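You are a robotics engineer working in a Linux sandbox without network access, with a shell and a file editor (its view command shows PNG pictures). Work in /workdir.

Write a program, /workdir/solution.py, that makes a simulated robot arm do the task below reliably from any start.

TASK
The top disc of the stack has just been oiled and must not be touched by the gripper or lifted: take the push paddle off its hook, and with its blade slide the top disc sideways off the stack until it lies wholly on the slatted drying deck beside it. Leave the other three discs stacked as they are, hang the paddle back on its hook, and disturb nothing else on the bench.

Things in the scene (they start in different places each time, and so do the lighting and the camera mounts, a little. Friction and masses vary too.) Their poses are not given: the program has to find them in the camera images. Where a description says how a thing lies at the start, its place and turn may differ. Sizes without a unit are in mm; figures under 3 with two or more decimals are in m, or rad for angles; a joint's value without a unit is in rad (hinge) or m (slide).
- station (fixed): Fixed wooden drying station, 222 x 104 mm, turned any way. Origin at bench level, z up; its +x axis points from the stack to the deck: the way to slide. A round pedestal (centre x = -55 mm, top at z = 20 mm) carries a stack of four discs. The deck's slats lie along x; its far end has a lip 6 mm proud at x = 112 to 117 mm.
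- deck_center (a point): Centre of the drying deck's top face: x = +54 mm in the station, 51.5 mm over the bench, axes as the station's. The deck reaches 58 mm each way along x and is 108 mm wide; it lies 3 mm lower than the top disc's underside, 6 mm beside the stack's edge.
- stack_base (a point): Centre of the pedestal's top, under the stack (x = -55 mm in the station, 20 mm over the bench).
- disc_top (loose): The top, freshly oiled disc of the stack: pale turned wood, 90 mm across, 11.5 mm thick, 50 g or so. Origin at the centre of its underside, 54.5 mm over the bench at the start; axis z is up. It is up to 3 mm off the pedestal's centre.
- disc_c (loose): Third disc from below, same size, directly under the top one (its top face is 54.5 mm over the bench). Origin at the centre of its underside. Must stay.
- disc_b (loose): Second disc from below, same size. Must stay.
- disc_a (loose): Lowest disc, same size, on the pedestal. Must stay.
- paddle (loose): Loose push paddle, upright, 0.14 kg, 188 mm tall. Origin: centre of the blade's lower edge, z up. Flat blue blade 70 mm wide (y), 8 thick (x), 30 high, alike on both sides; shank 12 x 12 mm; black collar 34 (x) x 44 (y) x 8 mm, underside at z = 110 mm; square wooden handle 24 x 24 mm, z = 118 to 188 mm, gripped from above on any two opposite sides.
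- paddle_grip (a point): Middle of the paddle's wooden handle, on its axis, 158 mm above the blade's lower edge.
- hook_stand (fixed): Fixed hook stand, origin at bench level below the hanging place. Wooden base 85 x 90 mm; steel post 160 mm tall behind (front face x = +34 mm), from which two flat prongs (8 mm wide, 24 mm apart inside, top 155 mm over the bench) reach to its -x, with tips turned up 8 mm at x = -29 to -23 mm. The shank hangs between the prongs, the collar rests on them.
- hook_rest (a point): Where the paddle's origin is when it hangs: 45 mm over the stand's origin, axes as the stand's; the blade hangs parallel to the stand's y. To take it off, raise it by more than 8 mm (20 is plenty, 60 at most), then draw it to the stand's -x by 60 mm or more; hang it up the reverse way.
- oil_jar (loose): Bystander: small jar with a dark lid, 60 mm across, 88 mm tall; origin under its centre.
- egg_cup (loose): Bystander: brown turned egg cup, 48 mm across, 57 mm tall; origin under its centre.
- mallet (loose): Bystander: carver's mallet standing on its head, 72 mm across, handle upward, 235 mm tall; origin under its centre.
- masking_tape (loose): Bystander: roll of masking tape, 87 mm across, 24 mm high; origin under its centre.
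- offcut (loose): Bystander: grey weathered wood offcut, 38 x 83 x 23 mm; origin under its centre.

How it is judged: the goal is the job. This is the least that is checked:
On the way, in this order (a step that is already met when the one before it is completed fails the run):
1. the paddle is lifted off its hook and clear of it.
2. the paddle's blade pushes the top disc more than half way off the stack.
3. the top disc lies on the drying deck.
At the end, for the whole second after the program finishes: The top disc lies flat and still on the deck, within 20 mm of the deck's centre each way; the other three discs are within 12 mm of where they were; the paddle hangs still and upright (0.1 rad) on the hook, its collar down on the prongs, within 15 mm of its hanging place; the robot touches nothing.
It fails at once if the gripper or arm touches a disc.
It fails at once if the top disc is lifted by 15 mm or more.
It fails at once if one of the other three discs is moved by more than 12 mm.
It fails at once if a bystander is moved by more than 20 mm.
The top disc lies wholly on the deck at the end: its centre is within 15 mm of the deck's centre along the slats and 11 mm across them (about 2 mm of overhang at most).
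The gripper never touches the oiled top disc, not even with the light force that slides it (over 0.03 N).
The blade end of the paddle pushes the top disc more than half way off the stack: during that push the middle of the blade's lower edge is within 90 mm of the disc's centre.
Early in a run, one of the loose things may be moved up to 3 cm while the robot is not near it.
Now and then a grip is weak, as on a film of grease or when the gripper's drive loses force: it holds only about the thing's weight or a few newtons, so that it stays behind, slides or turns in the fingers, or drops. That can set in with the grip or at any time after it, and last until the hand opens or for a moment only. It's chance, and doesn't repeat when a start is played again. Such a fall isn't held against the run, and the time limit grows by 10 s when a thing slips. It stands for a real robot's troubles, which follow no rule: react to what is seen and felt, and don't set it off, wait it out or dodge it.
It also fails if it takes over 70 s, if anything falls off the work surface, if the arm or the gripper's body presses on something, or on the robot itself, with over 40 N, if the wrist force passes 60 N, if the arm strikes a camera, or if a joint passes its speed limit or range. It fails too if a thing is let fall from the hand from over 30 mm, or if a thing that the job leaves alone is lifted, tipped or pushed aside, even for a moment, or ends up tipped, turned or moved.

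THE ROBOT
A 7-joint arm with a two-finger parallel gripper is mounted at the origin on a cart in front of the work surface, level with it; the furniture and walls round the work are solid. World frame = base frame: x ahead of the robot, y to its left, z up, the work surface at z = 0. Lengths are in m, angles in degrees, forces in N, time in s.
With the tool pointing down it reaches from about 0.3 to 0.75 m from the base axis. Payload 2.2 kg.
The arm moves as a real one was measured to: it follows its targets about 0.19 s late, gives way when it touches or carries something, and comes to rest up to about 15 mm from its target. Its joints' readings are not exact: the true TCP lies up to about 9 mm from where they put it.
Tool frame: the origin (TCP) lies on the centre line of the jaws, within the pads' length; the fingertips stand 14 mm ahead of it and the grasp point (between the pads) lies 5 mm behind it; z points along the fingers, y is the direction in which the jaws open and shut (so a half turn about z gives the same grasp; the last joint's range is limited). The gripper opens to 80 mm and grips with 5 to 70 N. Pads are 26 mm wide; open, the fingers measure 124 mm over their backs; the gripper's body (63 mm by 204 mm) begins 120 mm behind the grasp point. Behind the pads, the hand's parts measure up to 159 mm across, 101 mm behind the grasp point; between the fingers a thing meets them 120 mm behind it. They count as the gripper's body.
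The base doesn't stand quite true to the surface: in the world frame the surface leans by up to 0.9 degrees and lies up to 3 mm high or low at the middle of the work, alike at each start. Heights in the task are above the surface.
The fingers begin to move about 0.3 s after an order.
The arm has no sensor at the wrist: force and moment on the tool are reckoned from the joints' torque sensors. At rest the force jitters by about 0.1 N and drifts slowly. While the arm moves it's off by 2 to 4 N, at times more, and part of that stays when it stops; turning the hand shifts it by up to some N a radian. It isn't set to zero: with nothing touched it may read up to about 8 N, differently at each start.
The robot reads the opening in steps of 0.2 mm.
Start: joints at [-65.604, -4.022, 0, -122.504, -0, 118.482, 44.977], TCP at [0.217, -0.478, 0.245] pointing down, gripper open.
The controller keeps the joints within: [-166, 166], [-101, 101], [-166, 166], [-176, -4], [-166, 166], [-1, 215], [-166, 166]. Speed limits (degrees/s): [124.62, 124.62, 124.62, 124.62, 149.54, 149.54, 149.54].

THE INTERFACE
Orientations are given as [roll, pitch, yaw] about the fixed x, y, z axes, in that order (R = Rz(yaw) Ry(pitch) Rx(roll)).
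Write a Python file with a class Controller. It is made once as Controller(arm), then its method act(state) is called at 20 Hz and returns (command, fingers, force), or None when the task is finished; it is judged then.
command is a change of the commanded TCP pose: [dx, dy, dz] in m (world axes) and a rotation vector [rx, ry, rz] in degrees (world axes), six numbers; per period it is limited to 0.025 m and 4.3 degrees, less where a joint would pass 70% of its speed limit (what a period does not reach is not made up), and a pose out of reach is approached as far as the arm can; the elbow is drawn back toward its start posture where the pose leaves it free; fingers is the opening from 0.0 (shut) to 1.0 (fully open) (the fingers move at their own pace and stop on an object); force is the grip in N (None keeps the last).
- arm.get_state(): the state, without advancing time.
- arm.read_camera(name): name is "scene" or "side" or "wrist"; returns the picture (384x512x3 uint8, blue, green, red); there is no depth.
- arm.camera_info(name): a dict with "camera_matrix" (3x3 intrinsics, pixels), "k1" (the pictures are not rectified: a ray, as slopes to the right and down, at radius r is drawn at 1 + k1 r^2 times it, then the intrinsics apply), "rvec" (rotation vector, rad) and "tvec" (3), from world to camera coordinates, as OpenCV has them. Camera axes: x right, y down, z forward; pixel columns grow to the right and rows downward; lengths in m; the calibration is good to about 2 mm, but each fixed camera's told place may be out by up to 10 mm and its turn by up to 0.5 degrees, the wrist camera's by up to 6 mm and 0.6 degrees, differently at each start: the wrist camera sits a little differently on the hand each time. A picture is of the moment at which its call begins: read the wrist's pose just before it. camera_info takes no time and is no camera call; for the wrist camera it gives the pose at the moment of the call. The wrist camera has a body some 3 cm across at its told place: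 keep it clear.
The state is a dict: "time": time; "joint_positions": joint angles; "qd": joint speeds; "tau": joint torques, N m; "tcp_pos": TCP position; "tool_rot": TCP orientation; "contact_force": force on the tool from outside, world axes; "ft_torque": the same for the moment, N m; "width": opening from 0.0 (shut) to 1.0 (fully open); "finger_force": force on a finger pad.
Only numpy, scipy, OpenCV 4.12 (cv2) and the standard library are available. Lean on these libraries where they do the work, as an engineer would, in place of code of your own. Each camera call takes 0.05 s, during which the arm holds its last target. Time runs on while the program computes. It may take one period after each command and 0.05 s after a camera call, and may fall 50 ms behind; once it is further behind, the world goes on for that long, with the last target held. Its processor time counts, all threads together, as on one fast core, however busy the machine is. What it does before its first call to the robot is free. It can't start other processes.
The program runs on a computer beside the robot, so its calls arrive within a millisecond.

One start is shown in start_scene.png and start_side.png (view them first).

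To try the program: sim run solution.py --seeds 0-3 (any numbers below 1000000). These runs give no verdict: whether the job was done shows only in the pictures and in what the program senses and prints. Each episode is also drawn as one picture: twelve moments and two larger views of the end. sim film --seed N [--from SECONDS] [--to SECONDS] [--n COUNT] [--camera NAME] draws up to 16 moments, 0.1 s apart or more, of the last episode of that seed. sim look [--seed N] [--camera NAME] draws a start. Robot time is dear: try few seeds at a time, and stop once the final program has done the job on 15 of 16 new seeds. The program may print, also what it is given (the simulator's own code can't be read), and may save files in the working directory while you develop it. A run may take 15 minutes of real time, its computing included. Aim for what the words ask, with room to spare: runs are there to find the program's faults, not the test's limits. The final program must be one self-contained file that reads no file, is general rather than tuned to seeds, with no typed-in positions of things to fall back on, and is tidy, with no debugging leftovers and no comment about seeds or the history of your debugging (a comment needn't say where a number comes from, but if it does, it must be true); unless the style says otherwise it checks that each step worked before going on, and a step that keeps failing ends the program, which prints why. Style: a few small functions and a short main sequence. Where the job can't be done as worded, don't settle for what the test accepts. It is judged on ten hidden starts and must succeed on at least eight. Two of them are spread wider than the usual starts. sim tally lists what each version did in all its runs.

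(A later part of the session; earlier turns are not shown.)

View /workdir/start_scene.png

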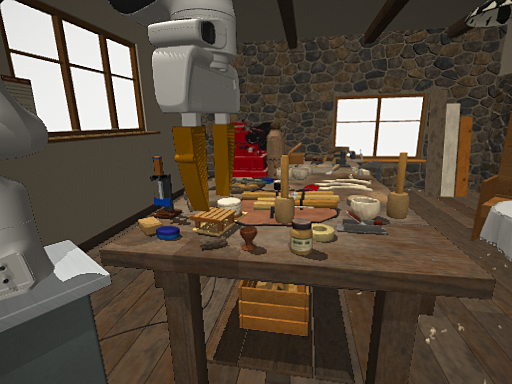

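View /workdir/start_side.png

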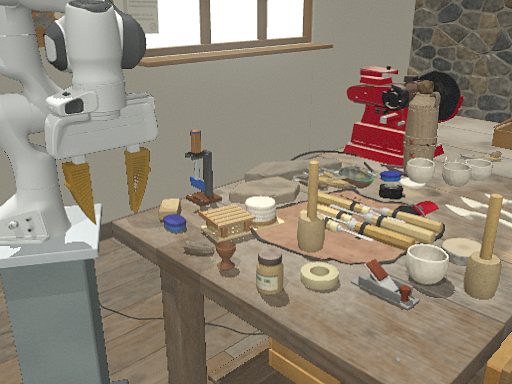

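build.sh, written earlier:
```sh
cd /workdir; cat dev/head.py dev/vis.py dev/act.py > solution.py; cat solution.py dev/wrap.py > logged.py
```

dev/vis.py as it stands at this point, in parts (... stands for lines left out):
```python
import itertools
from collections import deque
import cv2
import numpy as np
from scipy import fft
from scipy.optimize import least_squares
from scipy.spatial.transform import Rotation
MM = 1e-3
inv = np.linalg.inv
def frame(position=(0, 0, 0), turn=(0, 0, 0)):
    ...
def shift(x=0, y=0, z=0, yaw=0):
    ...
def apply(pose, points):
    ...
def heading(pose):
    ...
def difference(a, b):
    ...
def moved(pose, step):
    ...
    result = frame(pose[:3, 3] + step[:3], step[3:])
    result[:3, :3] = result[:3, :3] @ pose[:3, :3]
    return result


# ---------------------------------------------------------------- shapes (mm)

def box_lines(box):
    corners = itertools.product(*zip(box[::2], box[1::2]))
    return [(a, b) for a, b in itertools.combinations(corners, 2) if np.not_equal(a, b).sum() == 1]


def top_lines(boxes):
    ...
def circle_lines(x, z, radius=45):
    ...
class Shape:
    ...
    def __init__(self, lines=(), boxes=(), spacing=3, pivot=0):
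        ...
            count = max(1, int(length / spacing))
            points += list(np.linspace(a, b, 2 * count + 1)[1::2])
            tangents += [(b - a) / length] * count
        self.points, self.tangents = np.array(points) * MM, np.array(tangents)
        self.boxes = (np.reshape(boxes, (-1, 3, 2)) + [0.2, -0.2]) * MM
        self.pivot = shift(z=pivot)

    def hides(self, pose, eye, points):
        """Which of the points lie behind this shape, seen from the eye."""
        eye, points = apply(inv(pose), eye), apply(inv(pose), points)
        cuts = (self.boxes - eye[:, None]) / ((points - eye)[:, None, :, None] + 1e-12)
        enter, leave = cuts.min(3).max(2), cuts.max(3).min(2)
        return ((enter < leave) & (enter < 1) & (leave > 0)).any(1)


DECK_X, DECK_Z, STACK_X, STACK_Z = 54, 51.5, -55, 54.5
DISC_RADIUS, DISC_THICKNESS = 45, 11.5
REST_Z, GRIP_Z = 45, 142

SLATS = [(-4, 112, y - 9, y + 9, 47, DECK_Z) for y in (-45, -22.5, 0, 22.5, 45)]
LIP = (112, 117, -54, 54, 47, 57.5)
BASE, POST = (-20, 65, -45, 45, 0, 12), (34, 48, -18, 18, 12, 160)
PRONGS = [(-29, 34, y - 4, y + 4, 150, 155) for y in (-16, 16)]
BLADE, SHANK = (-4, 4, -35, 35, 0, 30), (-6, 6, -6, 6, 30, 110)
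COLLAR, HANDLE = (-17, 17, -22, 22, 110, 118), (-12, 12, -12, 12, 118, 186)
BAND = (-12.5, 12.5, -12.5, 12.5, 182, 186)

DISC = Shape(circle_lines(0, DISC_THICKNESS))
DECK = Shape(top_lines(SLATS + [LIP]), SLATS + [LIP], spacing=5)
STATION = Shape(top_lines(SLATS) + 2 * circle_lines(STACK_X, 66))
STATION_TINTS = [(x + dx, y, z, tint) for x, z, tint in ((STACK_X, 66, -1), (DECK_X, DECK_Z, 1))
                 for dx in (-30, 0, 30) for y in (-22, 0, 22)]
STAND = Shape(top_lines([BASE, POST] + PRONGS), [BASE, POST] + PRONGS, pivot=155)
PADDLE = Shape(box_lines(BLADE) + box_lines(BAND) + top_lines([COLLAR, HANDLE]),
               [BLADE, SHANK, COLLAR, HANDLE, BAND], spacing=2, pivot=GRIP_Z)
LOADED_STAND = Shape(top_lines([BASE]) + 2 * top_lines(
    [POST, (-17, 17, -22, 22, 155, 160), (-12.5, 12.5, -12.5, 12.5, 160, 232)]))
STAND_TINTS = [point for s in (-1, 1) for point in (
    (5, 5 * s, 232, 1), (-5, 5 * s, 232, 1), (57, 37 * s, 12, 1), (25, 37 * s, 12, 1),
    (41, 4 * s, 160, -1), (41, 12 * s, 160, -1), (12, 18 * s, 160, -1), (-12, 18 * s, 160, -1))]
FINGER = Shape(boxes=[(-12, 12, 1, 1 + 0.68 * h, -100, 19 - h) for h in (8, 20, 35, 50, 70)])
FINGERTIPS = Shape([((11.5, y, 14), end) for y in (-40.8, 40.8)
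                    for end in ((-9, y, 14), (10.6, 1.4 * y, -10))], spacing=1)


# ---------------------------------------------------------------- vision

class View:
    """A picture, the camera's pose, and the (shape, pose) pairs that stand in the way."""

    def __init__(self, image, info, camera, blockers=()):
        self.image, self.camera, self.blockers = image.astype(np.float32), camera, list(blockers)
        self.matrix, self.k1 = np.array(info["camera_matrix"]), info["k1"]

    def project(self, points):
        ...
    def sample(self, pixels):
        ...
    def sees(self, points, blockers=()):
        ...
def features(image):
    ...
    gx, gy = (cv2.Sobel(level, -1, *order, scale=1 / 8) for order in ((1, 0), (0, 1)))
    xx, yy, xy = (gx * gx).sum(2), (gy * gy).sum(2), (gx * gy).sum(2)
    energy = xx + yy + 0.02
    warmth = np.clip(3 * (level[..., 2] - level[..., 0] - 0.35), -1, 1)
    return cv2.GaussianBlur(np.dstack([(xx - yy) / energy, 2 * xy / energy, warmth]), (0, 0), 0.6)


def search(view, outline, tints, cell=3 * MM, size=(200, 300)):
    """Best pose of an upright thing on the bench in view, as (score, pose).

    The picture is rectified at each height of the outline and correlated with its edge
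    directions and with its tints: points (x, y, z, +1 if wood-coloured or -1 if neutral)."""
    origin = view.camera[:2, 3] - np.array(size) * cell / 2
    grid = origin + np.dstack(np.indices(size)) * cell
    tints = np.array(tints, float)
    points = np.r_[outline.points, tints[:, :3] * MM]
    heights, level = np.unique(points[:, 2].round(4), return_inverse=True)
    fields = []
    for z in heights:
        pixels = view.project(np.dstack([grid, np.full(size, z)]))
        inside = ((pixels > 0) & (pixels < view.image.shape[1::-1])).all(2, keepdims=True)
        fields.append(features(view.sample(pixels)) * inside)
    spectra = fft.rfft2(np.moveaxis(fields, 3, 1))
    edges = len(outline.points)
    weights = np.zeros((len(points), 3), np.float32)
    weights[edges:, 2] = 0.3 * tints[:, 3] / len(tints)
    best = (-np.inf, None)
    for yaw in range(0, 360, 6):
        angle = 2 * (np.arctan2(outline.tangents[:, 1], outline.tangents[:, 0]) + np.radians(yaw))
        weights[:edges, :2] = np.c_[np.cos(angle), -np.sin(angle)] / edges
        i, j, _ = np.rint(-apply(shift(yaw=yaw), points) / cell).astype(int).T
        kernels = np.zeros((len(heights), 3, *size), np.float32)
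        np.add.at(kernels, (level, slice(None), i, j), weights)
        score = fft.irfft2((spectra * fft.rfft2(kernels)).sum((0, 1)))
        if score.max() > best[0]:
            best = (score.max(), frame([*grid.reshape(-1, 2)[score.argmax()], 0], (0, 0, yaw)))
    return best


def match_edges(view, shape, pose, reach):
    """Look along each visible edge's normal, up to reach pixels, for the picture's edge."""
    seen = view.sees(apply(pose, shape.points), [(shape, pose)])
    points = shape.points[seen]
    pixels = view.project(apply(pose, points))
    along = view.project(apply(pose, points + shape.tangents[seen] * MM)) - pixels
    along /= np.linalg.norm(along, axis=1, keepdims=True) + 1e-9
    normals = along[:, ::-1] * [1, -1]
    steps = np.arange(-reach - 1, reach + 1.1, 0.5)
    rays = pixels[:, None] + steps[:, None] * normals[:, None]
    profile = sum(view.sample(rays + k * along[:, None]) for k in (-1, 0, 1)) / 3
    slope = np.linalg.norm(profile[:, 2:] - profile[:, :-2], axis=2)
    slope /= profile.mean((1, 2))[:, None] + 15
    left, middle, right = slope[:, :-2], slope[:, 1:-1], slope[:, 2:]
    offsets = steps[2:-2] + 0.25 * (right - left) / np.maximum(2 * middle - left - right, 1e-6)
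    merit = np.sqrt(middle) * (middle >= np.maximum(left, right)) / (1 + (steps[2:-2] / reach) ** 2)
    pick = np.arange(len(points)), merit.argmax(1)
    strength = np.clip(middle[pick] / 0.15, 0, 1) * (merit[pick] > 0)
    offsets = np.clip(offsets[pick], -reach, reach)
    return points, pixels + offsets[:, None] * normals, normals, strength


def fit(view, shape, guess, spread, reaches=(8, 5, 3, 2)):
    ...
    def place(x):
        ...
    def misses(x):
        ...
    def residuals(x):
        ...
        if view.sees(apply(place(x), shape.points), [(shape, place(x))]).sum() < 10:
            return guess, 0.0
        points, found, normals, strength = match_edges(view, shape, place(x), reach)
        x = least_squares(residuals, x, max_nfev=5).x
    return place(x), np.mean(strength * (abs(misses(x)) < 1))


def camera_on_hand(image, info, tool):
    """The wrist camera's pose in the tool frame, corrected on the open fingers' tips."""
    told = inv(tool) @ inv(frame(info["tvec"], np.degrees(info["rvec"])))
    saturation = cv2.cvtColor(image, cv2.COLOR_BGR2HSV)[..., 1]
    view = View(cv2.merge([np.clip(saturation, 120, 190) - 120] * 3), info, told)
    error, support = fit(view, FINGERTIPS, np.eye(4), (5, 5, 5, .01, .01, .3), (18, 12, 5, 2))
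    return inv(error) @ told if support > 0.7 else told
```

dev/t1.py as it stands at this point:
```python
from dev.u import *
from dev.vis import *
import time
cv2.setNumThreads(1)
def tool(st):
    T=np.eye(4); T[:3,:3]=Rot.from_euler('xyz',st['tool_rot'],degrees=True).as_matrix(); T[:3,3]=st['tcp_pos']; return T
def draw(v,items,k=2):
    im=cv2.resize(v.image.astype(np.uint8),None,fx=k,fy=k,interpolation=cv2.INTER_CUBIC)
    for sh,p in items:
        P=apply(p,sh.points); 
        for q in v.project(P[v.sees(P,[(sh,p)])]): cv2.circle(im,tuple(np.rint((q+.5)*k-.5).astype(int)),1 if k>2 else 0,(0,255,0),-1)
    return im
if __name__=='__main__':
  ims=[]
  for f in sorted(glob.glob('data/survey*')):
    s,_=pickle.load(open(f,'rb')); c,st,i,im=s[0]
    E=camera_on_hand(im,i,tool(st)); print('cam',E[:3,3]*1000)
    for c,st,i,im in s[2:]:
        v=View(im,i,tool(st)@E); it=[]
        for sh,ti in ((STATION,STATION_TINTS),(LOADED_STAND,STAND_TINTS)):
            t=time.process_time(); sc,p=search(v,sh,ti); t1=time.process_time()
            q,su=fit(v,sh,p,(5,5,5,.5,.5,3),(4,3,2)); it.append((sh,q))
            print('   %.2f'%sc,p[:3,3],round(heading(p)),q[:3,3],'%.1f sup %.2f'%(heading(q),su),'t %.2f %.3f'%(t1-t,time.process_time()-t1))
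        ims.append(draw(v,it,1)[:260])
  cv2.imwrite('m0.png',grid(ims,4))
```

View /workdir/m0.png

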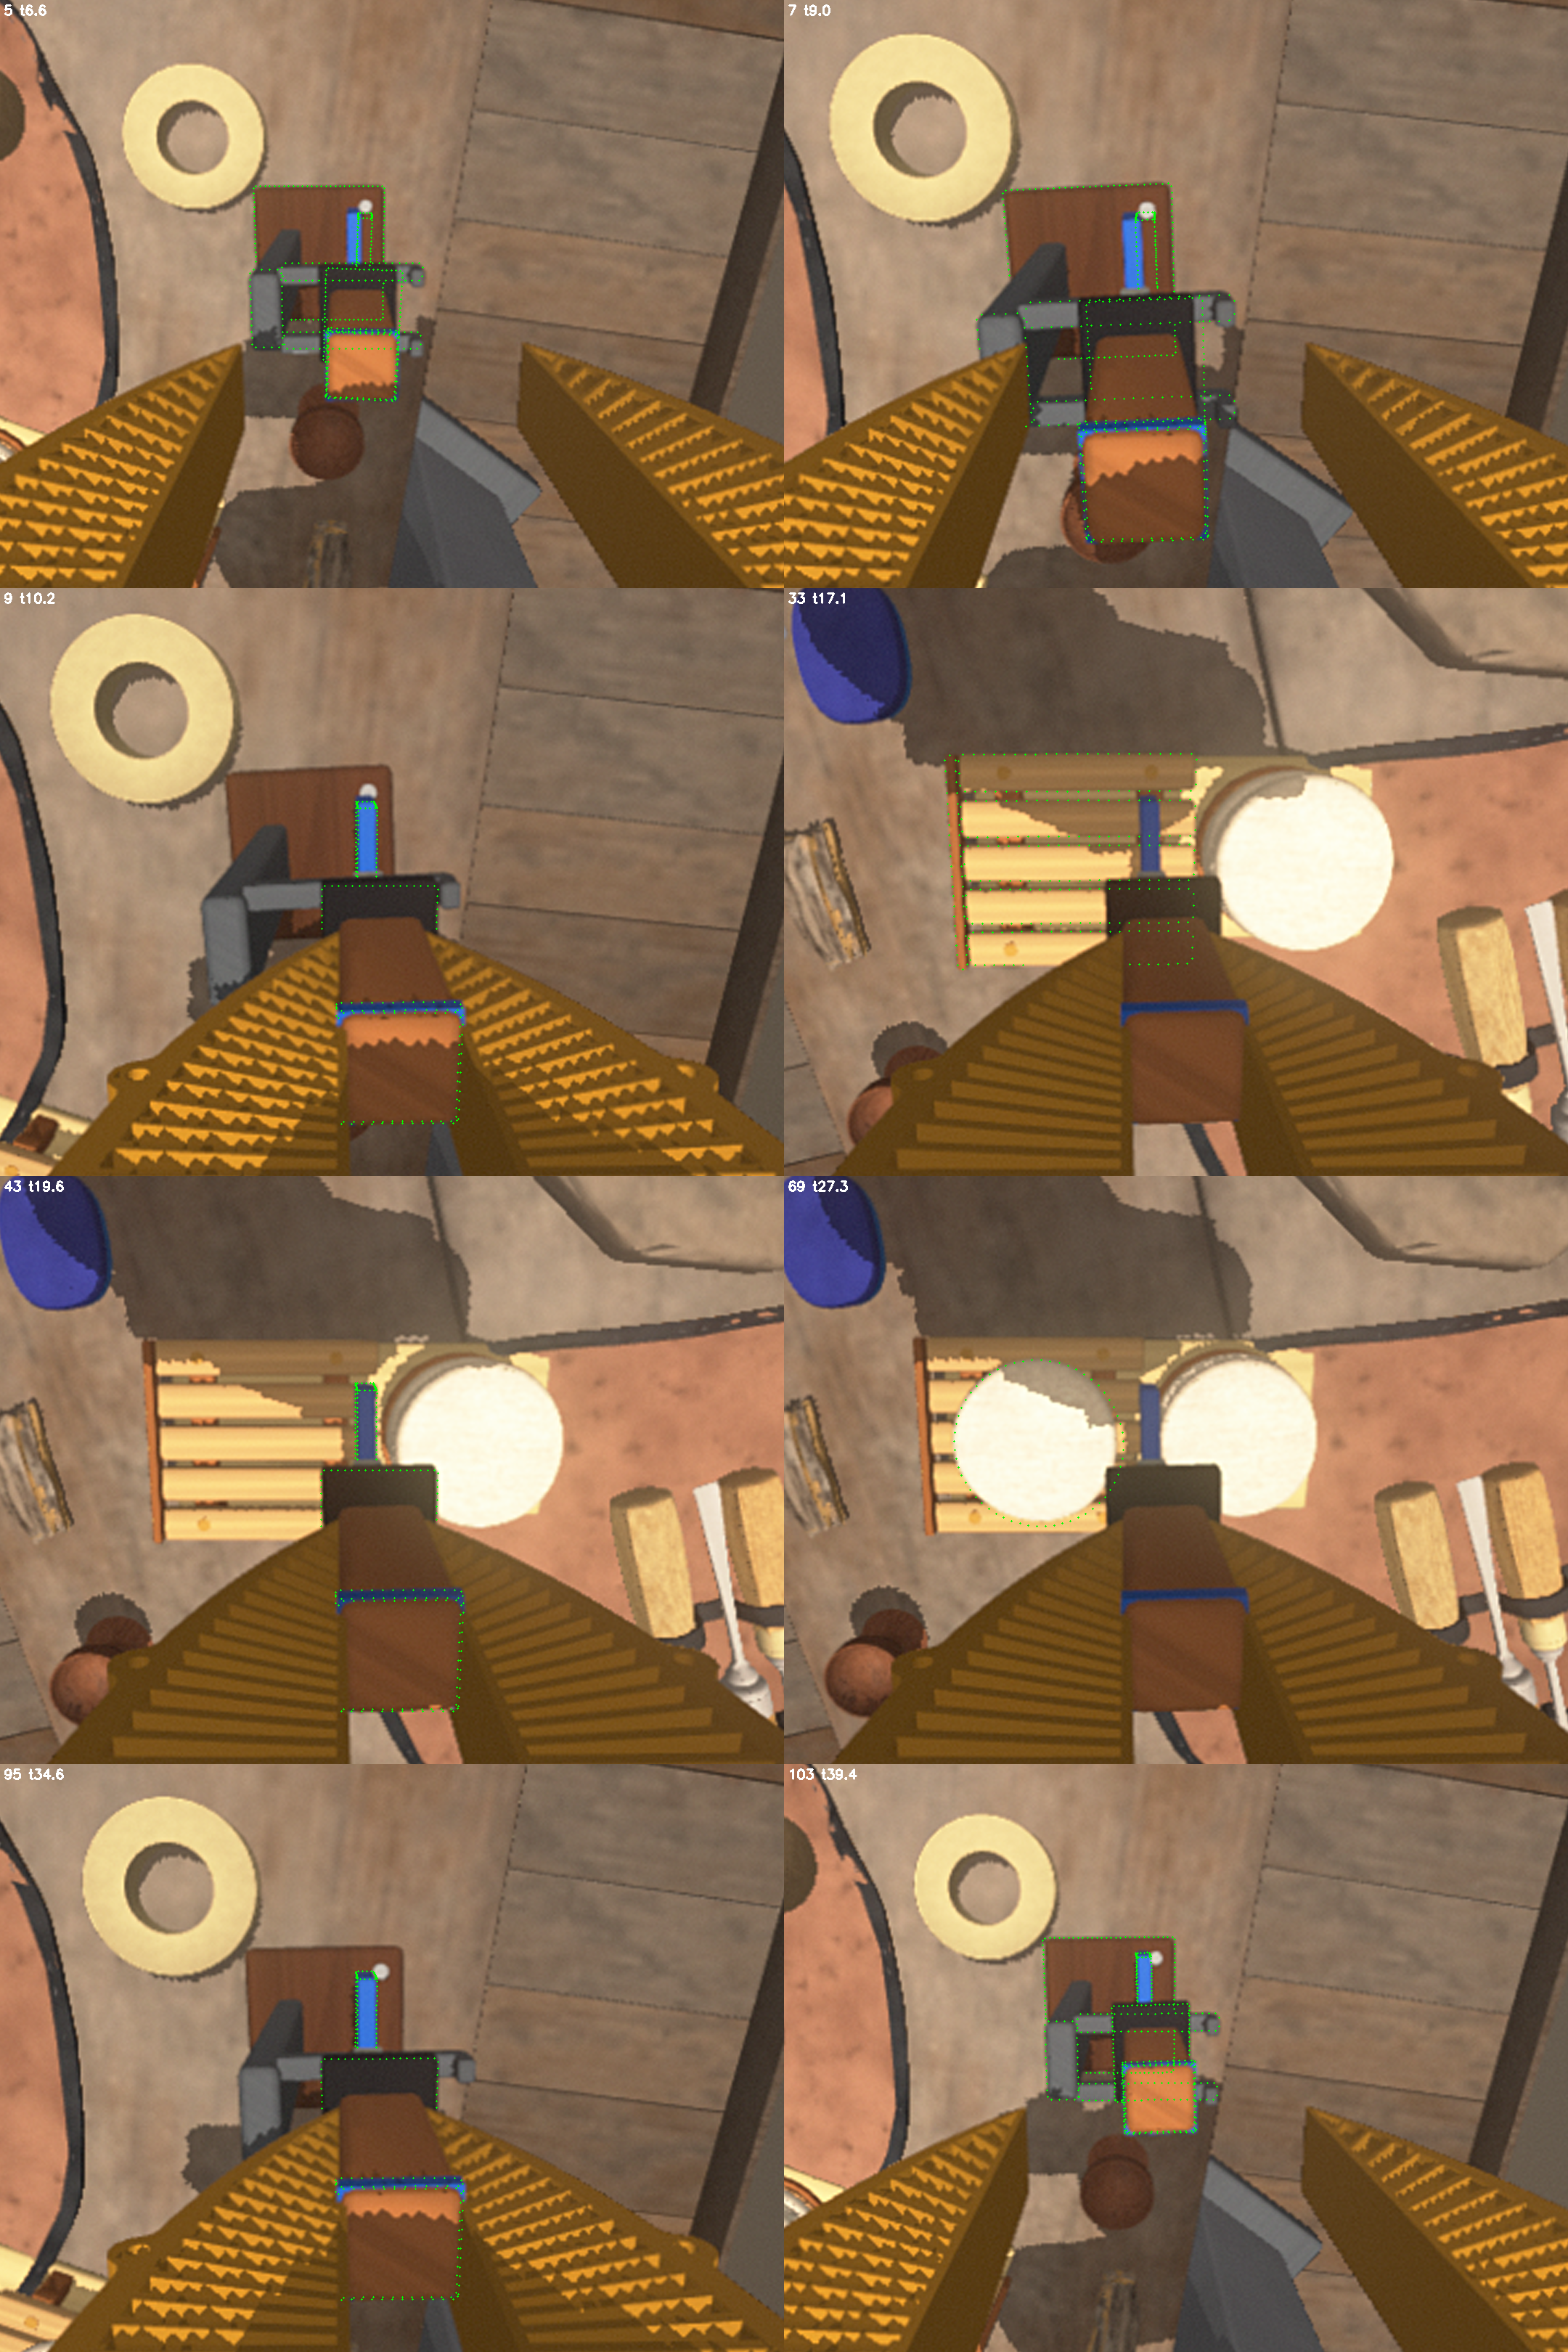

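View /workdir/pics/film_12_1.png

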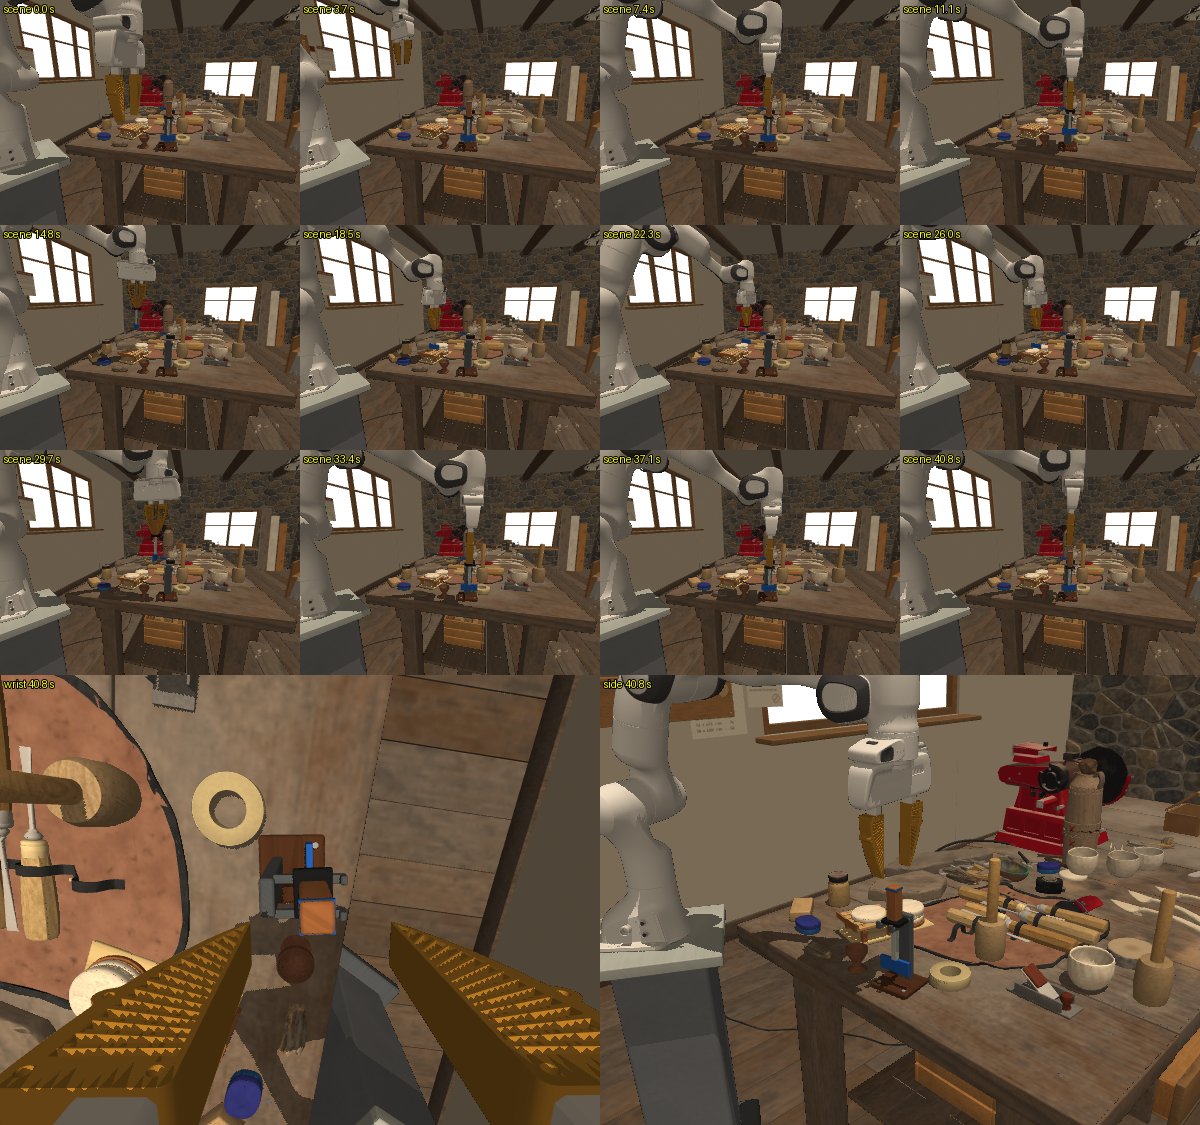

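```bash
cd /workdir; python3 -c "
from dev.an import *
L=load(); ims=[]
for k in (9,20,43):
  f=L['fits'][k]; v=view(L,f); im=cv2.resize(v.image.astype(np.uint8)[145:315,235:325],None,fx=7,fy=7,interpolation=cv2.INTER_CUBIC); ims.append(im)
cv2.imwrite('m0.png',grid(ims,3))
f=L['fits'][20]; v=view(L,f); im=L['imgs'][f['n']]
c=inv(f['tool'])@f['cam']
def bp(u,w,z):
  n=cv2.undistortPoints(np.array([[[u,w]]],float),f['K'],np.array([f['k1'],0,0,0]))[0,0]; d=c[:3,:3]@np.r_[n,1]; return (c[:3,3]+d*(z*1e-3-c[2,3])/d[2])*1e3
def peaks(p,o):
  g=np.linalg.norm(np.gradient(p.astype(float),axis=0),axis=1); return [round(o+i+.5*(g[i+1]-g[i-1])/(2*g[i]-g[i-1]-g[i+1]),2) for i in range(1,len(g)-1) if g[i]>8 and g[i]>g[i-1] and g[i]>=g[i+1]]
for u in (269,288,258): print('col',u,peaks(im[145:315,u-1:u+2].mean(1),145))
for w in (175,198,203,215,251,290): print('row',w,peaks(im[w-1:w+2,235:325].mean(0),235))
print(c[:3,3]*1e3)
for n,P in dict(blade0=(0,35,0),blade30=(0,35,30),col110=(0,22,110),col118=(0,22,118),h118=(0,12,118),h188=(0,12,188),hb=(0,-12,188),cl=(17,22,118),cr=(-17,22,118),hl=(12,12,188),hr=(-12,12,188)).items():
  print(n,[v.project(apply(f['tool']@inv(GRASP)@shift(0,1.5,dz),np.array(P)*1e-3)) for dz in (0,3,5)])
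"
```

View /workdir/m0.png

```text
col 269 [np.float64(155.03), np.float64(157.92), np.float64(190.01), np.float64(192.06), np.float64(194.91), np.float64(211.28), np.float64(249.75), np.float64(254.65), np.float64(266.13), np.float64(305.97)]
col 288 [np.float64(159.72), np.float64(191.98), np.float64(210.76), np.float64(249.12), np.float64(253.99), np.float64(267.31), np.float64(305.27)]
col 258 [np.float64(169.95), np.float64(192.81), np.float64(212.28), np.float64(250.0), np.float64(253.82), np.float64(256.4), np.float64(263.13)]
row 175 [np.float64(235.94), np.float64(240.96), np.float64(246.93), np.float64(254.98), np.float64(260.19), np.float64(263.74), np.float64(272.04)]
row 198 [np.float64(245.72), np.float64(300.91)]
row 203 [np.float64(242.62), np.float64(246.54), np.float64(300.99)]
row 215 [np.float64(247.13), np.float64(255.9), np.float64(293.63), np.float64(299.91)]
row 251 [np.float64(239.19), np.float64(243.79), np.float64(247.0), np.float64(249.07), np.float64(253.98), np.float64(257.01), np.float64(283.21), np.float64(286.75), np.float64(290.76), np.float64(293.01), np.float64(312.04), np.float64(317.68)]
row 290 [np.float64(259.67), np.float64(309.53)]
[  66.6  -11.9 -171.6]
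blade0 [array([267.9, 157.2]), array([268. , 157.5]), array([268.1, 157.7])]
blade30 [array([269.1, 160.4]), array([269.2, 160.7]), array([269.3, 160.9])]
col110 [array([273.7, 192.1]), array([274., 193.]), array([274.1, 193.7])]
col118 [array([274.4, 194.6]), array([274.7, 195.6]), array([274.8, 196.3])]
h118 [array([274.2, 209.4]), array([274.5, 210.6]), array([274.6, 211.5])]
h188 [array([283.3, 251.4]), array([283.9, 254.1]), array([284.3, 256. ])]
hb [array([282.2, 300.4]), array([282.7, 304.1]), array([283.1, 306.7])]
cl [array([300.4, 194.6]), array([301.1, 195.6]), array([301.5, 196.3])]
cr [array([248.4, 194.6]), array([248.2, 195.6]), array([248.2, 196.3])]
hl [array([310.7, 251.3]), array([311.9, 254.1]), array([312.7, 256. ])]
hr [array([255.9, 251.4]), array([255.9, 254.1]), array([255.9, 256. ])]
```

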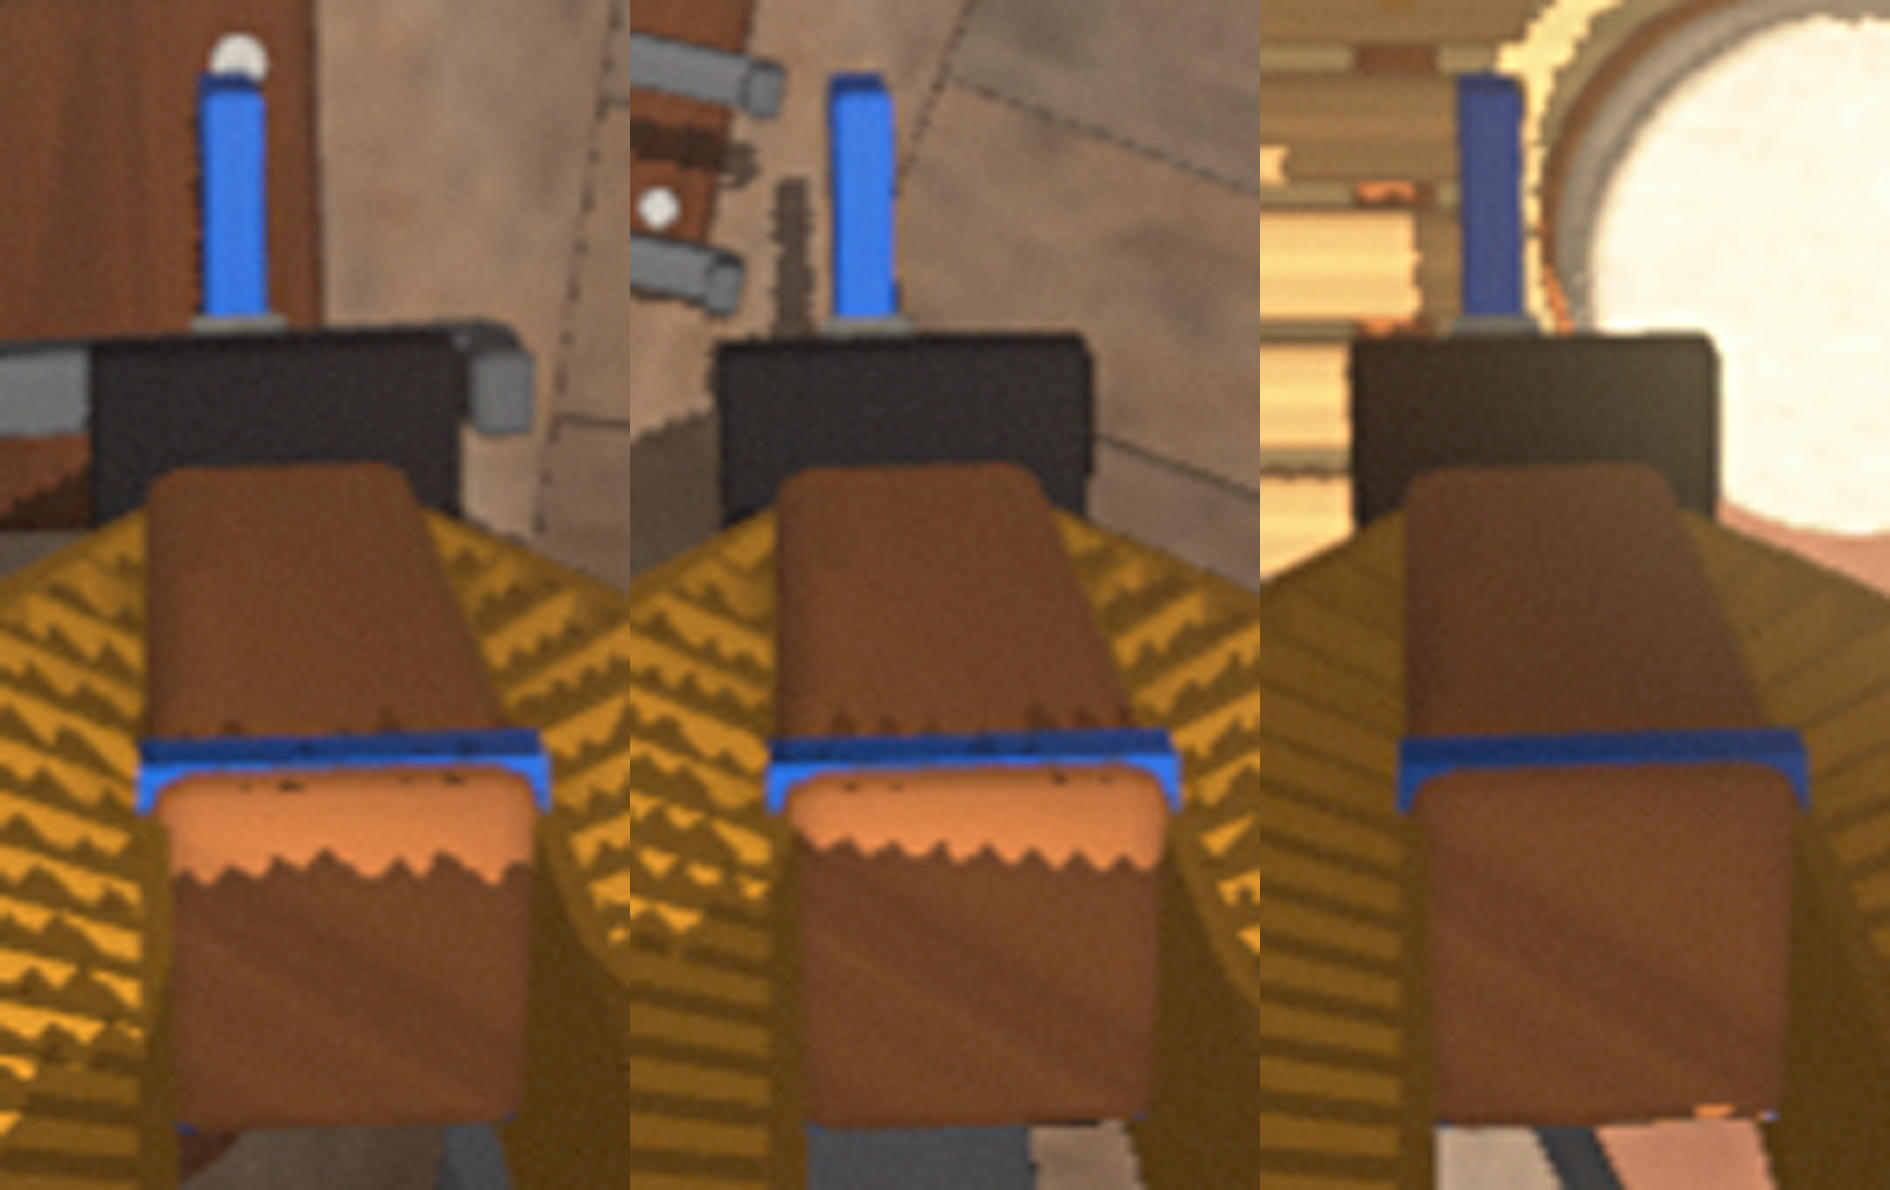

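```bash
cd /workdir; python3 - <<'E'
s=open('dev/vis.py').read()
a=s.index('def box_lines('); b=s.index('    def hides(')
s=s[:a]+'''# An edge is (start, end, normal, normal, tint).  With two face normals it is used only where
# it is an outline.  The tint weighs blue, green and red so that the inside comes out higher.
NONE, BLUISH, DARK = (0, 0, 0), (0.7, 0, -0.7), (-0.6, -0.6, -0.6)


def box_edges(box, tint=NONE):
    centre, half = np.reshape(box, (3, 2)).mean(1), np.diff(box)[::2] / 2
    edges = []
    for axis, s, t in itertools.product(range(3), (-1, 1), (-1, 1)):
        along, u, v = np.roll(np.eye(3), -axis, axis=0) * [[1], [s], [t]]
        edges.append((centre + half * (u + v - along), centre + half * (u + v + along), u, v, tint))
    return edges


def top_edges(*boxes):
    return [(a, b, NONE, NONE, NONE) for box in boxes for a, b, *_ in box_edges(box)
            if np.allclose([a[2], b[2]], box[5])]


def rim_edges(x, z, face=NONE, tint=NONE, radius=44.5):
    angles = np.linspace(0, 2 * np.pi, 61)
    ring, centre = np.c_[np.cos(angles), np.sin(angles), 0 * angles], np.array([x, 0, z])
    return [(centre + radius * a, centre + radius * b, a, face, tint)
            for a, b in zip(ring, ring[1:])]


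class Shape:
    """Points along a thing's edges, and the boxes (x0, x1, y0, y1, z0, z1) that hide them."""

    def __init__(self, edges=(), boxes=(), spacing=3, pivot=0):
        rows = []
        for a, b, *rest in np.array(edges, float):
            length = np.linalg.norm(b - a)
            points = np.linspace(a, b, 2 * max(1, int(length / spacing)) + 1)[1::2]
            rows += [(point * MM, (b - a) / length, *rest) for point in points]
        self.points, self.tangents, *self.faces, self.tints = np.reshape(rows, (-1, 5, 3)).swapaxes(0, 1)
        self.boxes = (np.reshape(boxes, (-1, 3, 2)) + [0.2, -0.2]) * MM
        self.pivot = shift(z=pivot)

'''+s[b:]
a=s.index('SLATS = '); b=s.index('# ---------------------------------------------------------------- vision')
s=s[:a]+'''SLATS = [(-4, 112, y - 9, y + 9, 47, DECK_Z) for y in (-45, -22.5, 0, 22.5, 45)]
LIP = (112, 117, -54, 54, 47, 57.5)
BASE, POST = (-20, 65, -45, 45, 0, 12), (34, 48, -18, 18, 12, 160)
PRONGS = [(-29, 34, y - 4, y + 4, 150, 155) for y in (-16, 16)]
BLADE, SHANK = (-4, 4, -35, 35, 0, 30), (-6, 6, -6, 6, 30, 110)
COLLAR, HANDLE = (-17, 17, -22, 22, 110, 118), (-12, 12, -12, 12, 118, 188)
BAND = (-12.6, 12.6, -12.6, 12.6, 181, 185)

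DISC = Shape(rim_edges(0, DISC_THICKNESS - 1, (0, 0, 1), BLUISH) + rim_edges(0, 1, (0, 0, -1), BLUISH))
DECK = Shape(top_edges(*SLATS, LIP), SLATS + [LIP], spacing=5)
STAND = Shape(top_edges(BASE, POST, *PRONGS), [BASE, POST] + PRONGS, pivot=155)
PADDLE = Shape(box_edges(BLADE, BLUISH) + box_edges(BAND, BLUISH) + box_edges(COLLAR, DARK)
               + box_edges(HANDLE), [BLADE, SHANK, COLLAR, HANDLE, BAND], spacing=2, pivot=GRIP_Z)
FINGER = Shape(boxes=[(-12, 12, 1, 1 + 0.68 * h, -100, 19 - h) for h in (8, 20, 35, 50, 70)])
FINGERTIPS = Shape([((11.5, y, 14), end, NONE, NONE, NONE) for y in (-40.8, 40.8)
                    for end in ((-9, y, 14), (10.6, 1.4 * y, -10))], spacing=1)

# What the first search looks for, seen from high above: outlines and tinted spots.
STATION = Shape(top_edges(*SLATS) + 2 * rim_edges(STACK_X, 66))
STATION_SPOTS = [(x + dx, y, z, warmth) for x, z, warmth in ((STACK_X, 66, -1), (DECK_X, DECK_Z, 1))
                 for dx in (-30, 0, 30) for y in (-22, 0, 22)]
LOADED_STAND = Shape(top_edges(BASE) + 2 * top_edges(
    POST, (-17, 17, -22, 22, 155, 160), (-12.5, 12.5, -12.5, 12.5, 160, 232)))
STAND_SPOTS = [spot for s in (-1, 1) for spot in (
    (5, 5 * s, 232, 1), (-5, 5 * s, 232, 1), (57, 37 * s, 12, 1), (25, 37 * s, 12, 1),
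    (41, 4 * s, 160, -1), (41, 12 * s, 160, -1), (12, 18 * s, 160, -1), (-12, 18 * s, 160, -1))]


'''+s[b:]
a=s.index('def match_edges'); b=s.index('def camera_on_hand')
s=s[:a]+'''def visible_edges(view, shape, pose):
    """Indices of the shape's edge points that should show in the picture."""
    sight = shape.points - apply(inv(pose), view.camera[:3, 3])
    first, second = ((face * sight).sum(1) for face in shape.faces)
    outline = np.flatnonzero(first * second <= 0)
    return outline[view.sees(apply(pose, shape.points[outline]), [(shape, pose)])]


def match_edges(view, shape, pose, seen, reach):
    """Look across each edge, up to reach pixels, for the picture's: (pixels, normals, strength)."""
    points, tints = shape.points[seen], shape.tints[seen]
    pixels = view.project(apply(pose, points))
    along, outward = (view.project(apply(pose, points + way[seen] * MM)) - pixels
                      for way in (shape.tangents, sum(shape.faces)))
    along /= np.linalg.norm(along, axis=1, keepdims=True) + 1e-9
    normals = along[:, ::-1] * [1, -1]
    normals[(normals * outward).sum(1) < 0] *= -1
    steps = np.arange(-reach - 1, reach + 1.1, 0.5)
    rays = pixels[:, None] + steps[:, None] * normals[:, None]
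    profile = sum(view.sample(rays + k * along[:, None]) for k in (-1, 0, 1)) / 3
    fall = (profile[:, :-2] - profile[:, 2:]) / (profile.mean((1, 2), keepdims=True) + 15)
    slope = np.where(tints.any(1)[:, None], np.maximum((fall * tints[:, None]).sum(2), 0),
                     np.linalg.norm(fall, axis=2))
    left, middle, right, steps = slope[:, :-2], slope[:, 1:-1], slope[:, 2:], steps[2:-2]
    offsets = steps + 0.25 * (right - left) / np.maximum(2 * middle - left - right, 1e-6)
    merit = np.sqrt(middle) * (middle >= np.maximum(left, right)) / (1 + (steps / reach) ** 2)
    pick = np.arange(len(points)), merit.argmax(1)
    found = pixels + np.clip(offsets[pick], -reach, reach)[:, None] * normals
    return found, normals, np.clip(middle[pick] / 0.15, 0, 1) * (merit[pick] > 0)


def fit(view, shape, guess, spread, reaches=(8, 5, 3, 2)):
    """Refine a pose on the picture's edges; spread is its uncertainty (3 x mm, 3 x degrees).

    Returns the pose and its support: the share of the visible edges that the picture bears out."""
    spread = np.array(spread) * [MM, MM, MM, 1, 1, 1]
    anchor, back = guess @ shape.pivot, inv(shape.pivot)

    def place(x):
        return anchor @ frame(x[:3] * spread[:3], x[3:] * spread[3:]) @ back

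    def misses(x):
        return ((view.project(apply(place(x), shape.points[seen])) - found) * normals).sum(1)

    def residuals(x):
        miss = misses(x)
        return np.r_[0.7 * strength * miss / (1 + (4 * miss / reach) ** 2) ** 0.35, x]

    x = np.zeros(6)
    for reach in reaches:
        seen = visible_edges(view, shape, place(x))
        if len(seen) < 10:
            return guess, 0.0
        found, normals, strength = match_edges(view, shape, place(x), seen, reach)
        x = least_squares(residuals, x, method="lm", max_nfev=30, ftol=1e-3).x
    return place(x), np.mean(strength * (abs(misses(x)) < 1))


'''+s[b:]
s=s.replace('tints, cell','spots, cell').replace('with its tints: points','with its spots:').replace('''    tints = np.array(tints, float)
    points = np.r_[outline.points, tints[:, :3] * MM]''','''    spots = np.array(spots, float)
    points = np.r_[outline.points, spots[:, :3] * MM]''').replace('tints[:, 3] / len(tints)','spots[:, 3] / len(spots)')
open('dev/vis.py','w').write(s)
for f in ('dev/act.py','dev/t1.py'):
    s=open(f).read().replace('_TINTS','_SPOTS').replace("P[v.sees(P,[(sh,p)])]","P[visible_edges(v,sh,p)]"); open(f,'w').write(s)
E
sh dev/build.sh; OMP_NUM_THREADS=1 python3 -c "
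from dev.an import *
import time
L=load()
for k in (5,7,103):
  f=L['fits'][k]; g=L['fits'][k+1]; v=view(L,f)
  v.blockers.append((PADDLE,f['guess']))
  st,s=fit(v,STAND,g['guess'],(5,5,4,.5,.5,3),(10,6,4,3,2)); v.blockers.pop(); v.blockers.append((STAND,st))
  p,s2=fit(v,PADDLE,st@shift(z=45),(6,4,2,1,1,3),(10,6,4,3,2)); f['pose']=p; g['pose']=st
  print(k,st[:3,3]*1e3,heading(st),'%.2f %.2f'%(s,s2),difference(inv(st)@p,shift(z=45))*U)
for k in [9,10,15,20,30,40,43,47,52,62,68,74,80,95,100]:
  f=L['fits'][k]; v=view(L,f); t=time.time(); p,s=fit(v,PADDLE,f['tool']@inv(GRASP),(1,6,6,6,1,1.5),(8,5,3,2)); f['pose']=p
  print(k,'%.2f %.3f'%(s,time.time()-t),difference(GRASP@inv(f['tool'])@p@shift(z=GRIP_Z),shift(z=GRIP_Z))*U)
for k in (34,69,70):
  f=L['fits'][k]; v=view(L,f); v.blockers.append((PADDLE,f['tool']@inv(GRASP))); p,s=fit(v,DISC,f['guess'],(8,8,1,.1,.1,.1),(12,8,5,3,2)); f['pose']=p; print(k,s,difference(inv(f['guess'])@p,np.eye(4))*U)
sheet(L,[5,7,9,34,43,69,70,103],4,(100,320,180,380),3)
"
```

View /workdir/m0.png

```text
5 [ 499.3 -416.7    5.3] 38.11098356980174 0.84 0.90 [ 0.5  1.1 -0.8 -0.1 -0.2  0.2]
7 [ 500.6 -416.3    6.9] 38.68774616568229 0.67 0.89 [ 0.5  3.8 -1.6  0.2 -0.  -0.1]
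103 [ 499.4 -417.     8.3] 38.34655898709774 0.90 0.88 [ 1.2 -3.1 -1.4  0.1 -0.2  1.4]
9 0.84 0.023 [-0.2  0.8  1.9  1.1  0.1  1.1]
10 0.84 0.022 [-0.2  0.7  1.8  1.2  0.1  1. ]
15 0.85 0.026 [-0.2  0.8  1.7  1.4  0.1  0.9]
20 0.83 0.024 [-0.2  0.8  1.7  1.4  0.1  1. ]
30 0.86 0.022 [-0.2  0.7  1.3  1.4  0.2  1.3]
40 0.88 0.021 [-0.1  0.8  1.6  1.3  0.2  1.5]
43 0.86 0.023 [-0.3  0.9  1.7  1.3  0.2  1. ]
47 0.86 0.027 [-0.3  0.7  1.5  1.2  0.4  0.9]
52 0.86 0.022 [-0.3  0.7  1.5  1.2  0.3  0.9]
62 0.86 0.021 [-0.2  0.7  1.3  1.4  0.2  1.3]
68 0.87 0.023 [-0.3  0.9  1.8  1.2  0.2  1. ]
74 0.87 0.023 [-0.2  0.8  1.7  1.2  0.2  1.2]
80 0.85 0.023 [-0.2  0.8  1.6  1.3  0.1  0.9]
95 0.82 0.023 [-0.2  0.9  1.8  1.4  0.1  0.9]
100 0.79 0.024 [-0.2  0.9  1.8  1.4  0.1  1.2]
34 0.41017738958937794 [-0.2 -1.1 -0.   0.   0.   0. ]
69 0.504022487350231 [-0.6  0.3 -0.2 -0.   0.  -0. ]
70 0.45080815639722255 [0.8 0.2 0.  0.  0.  0. ]
```

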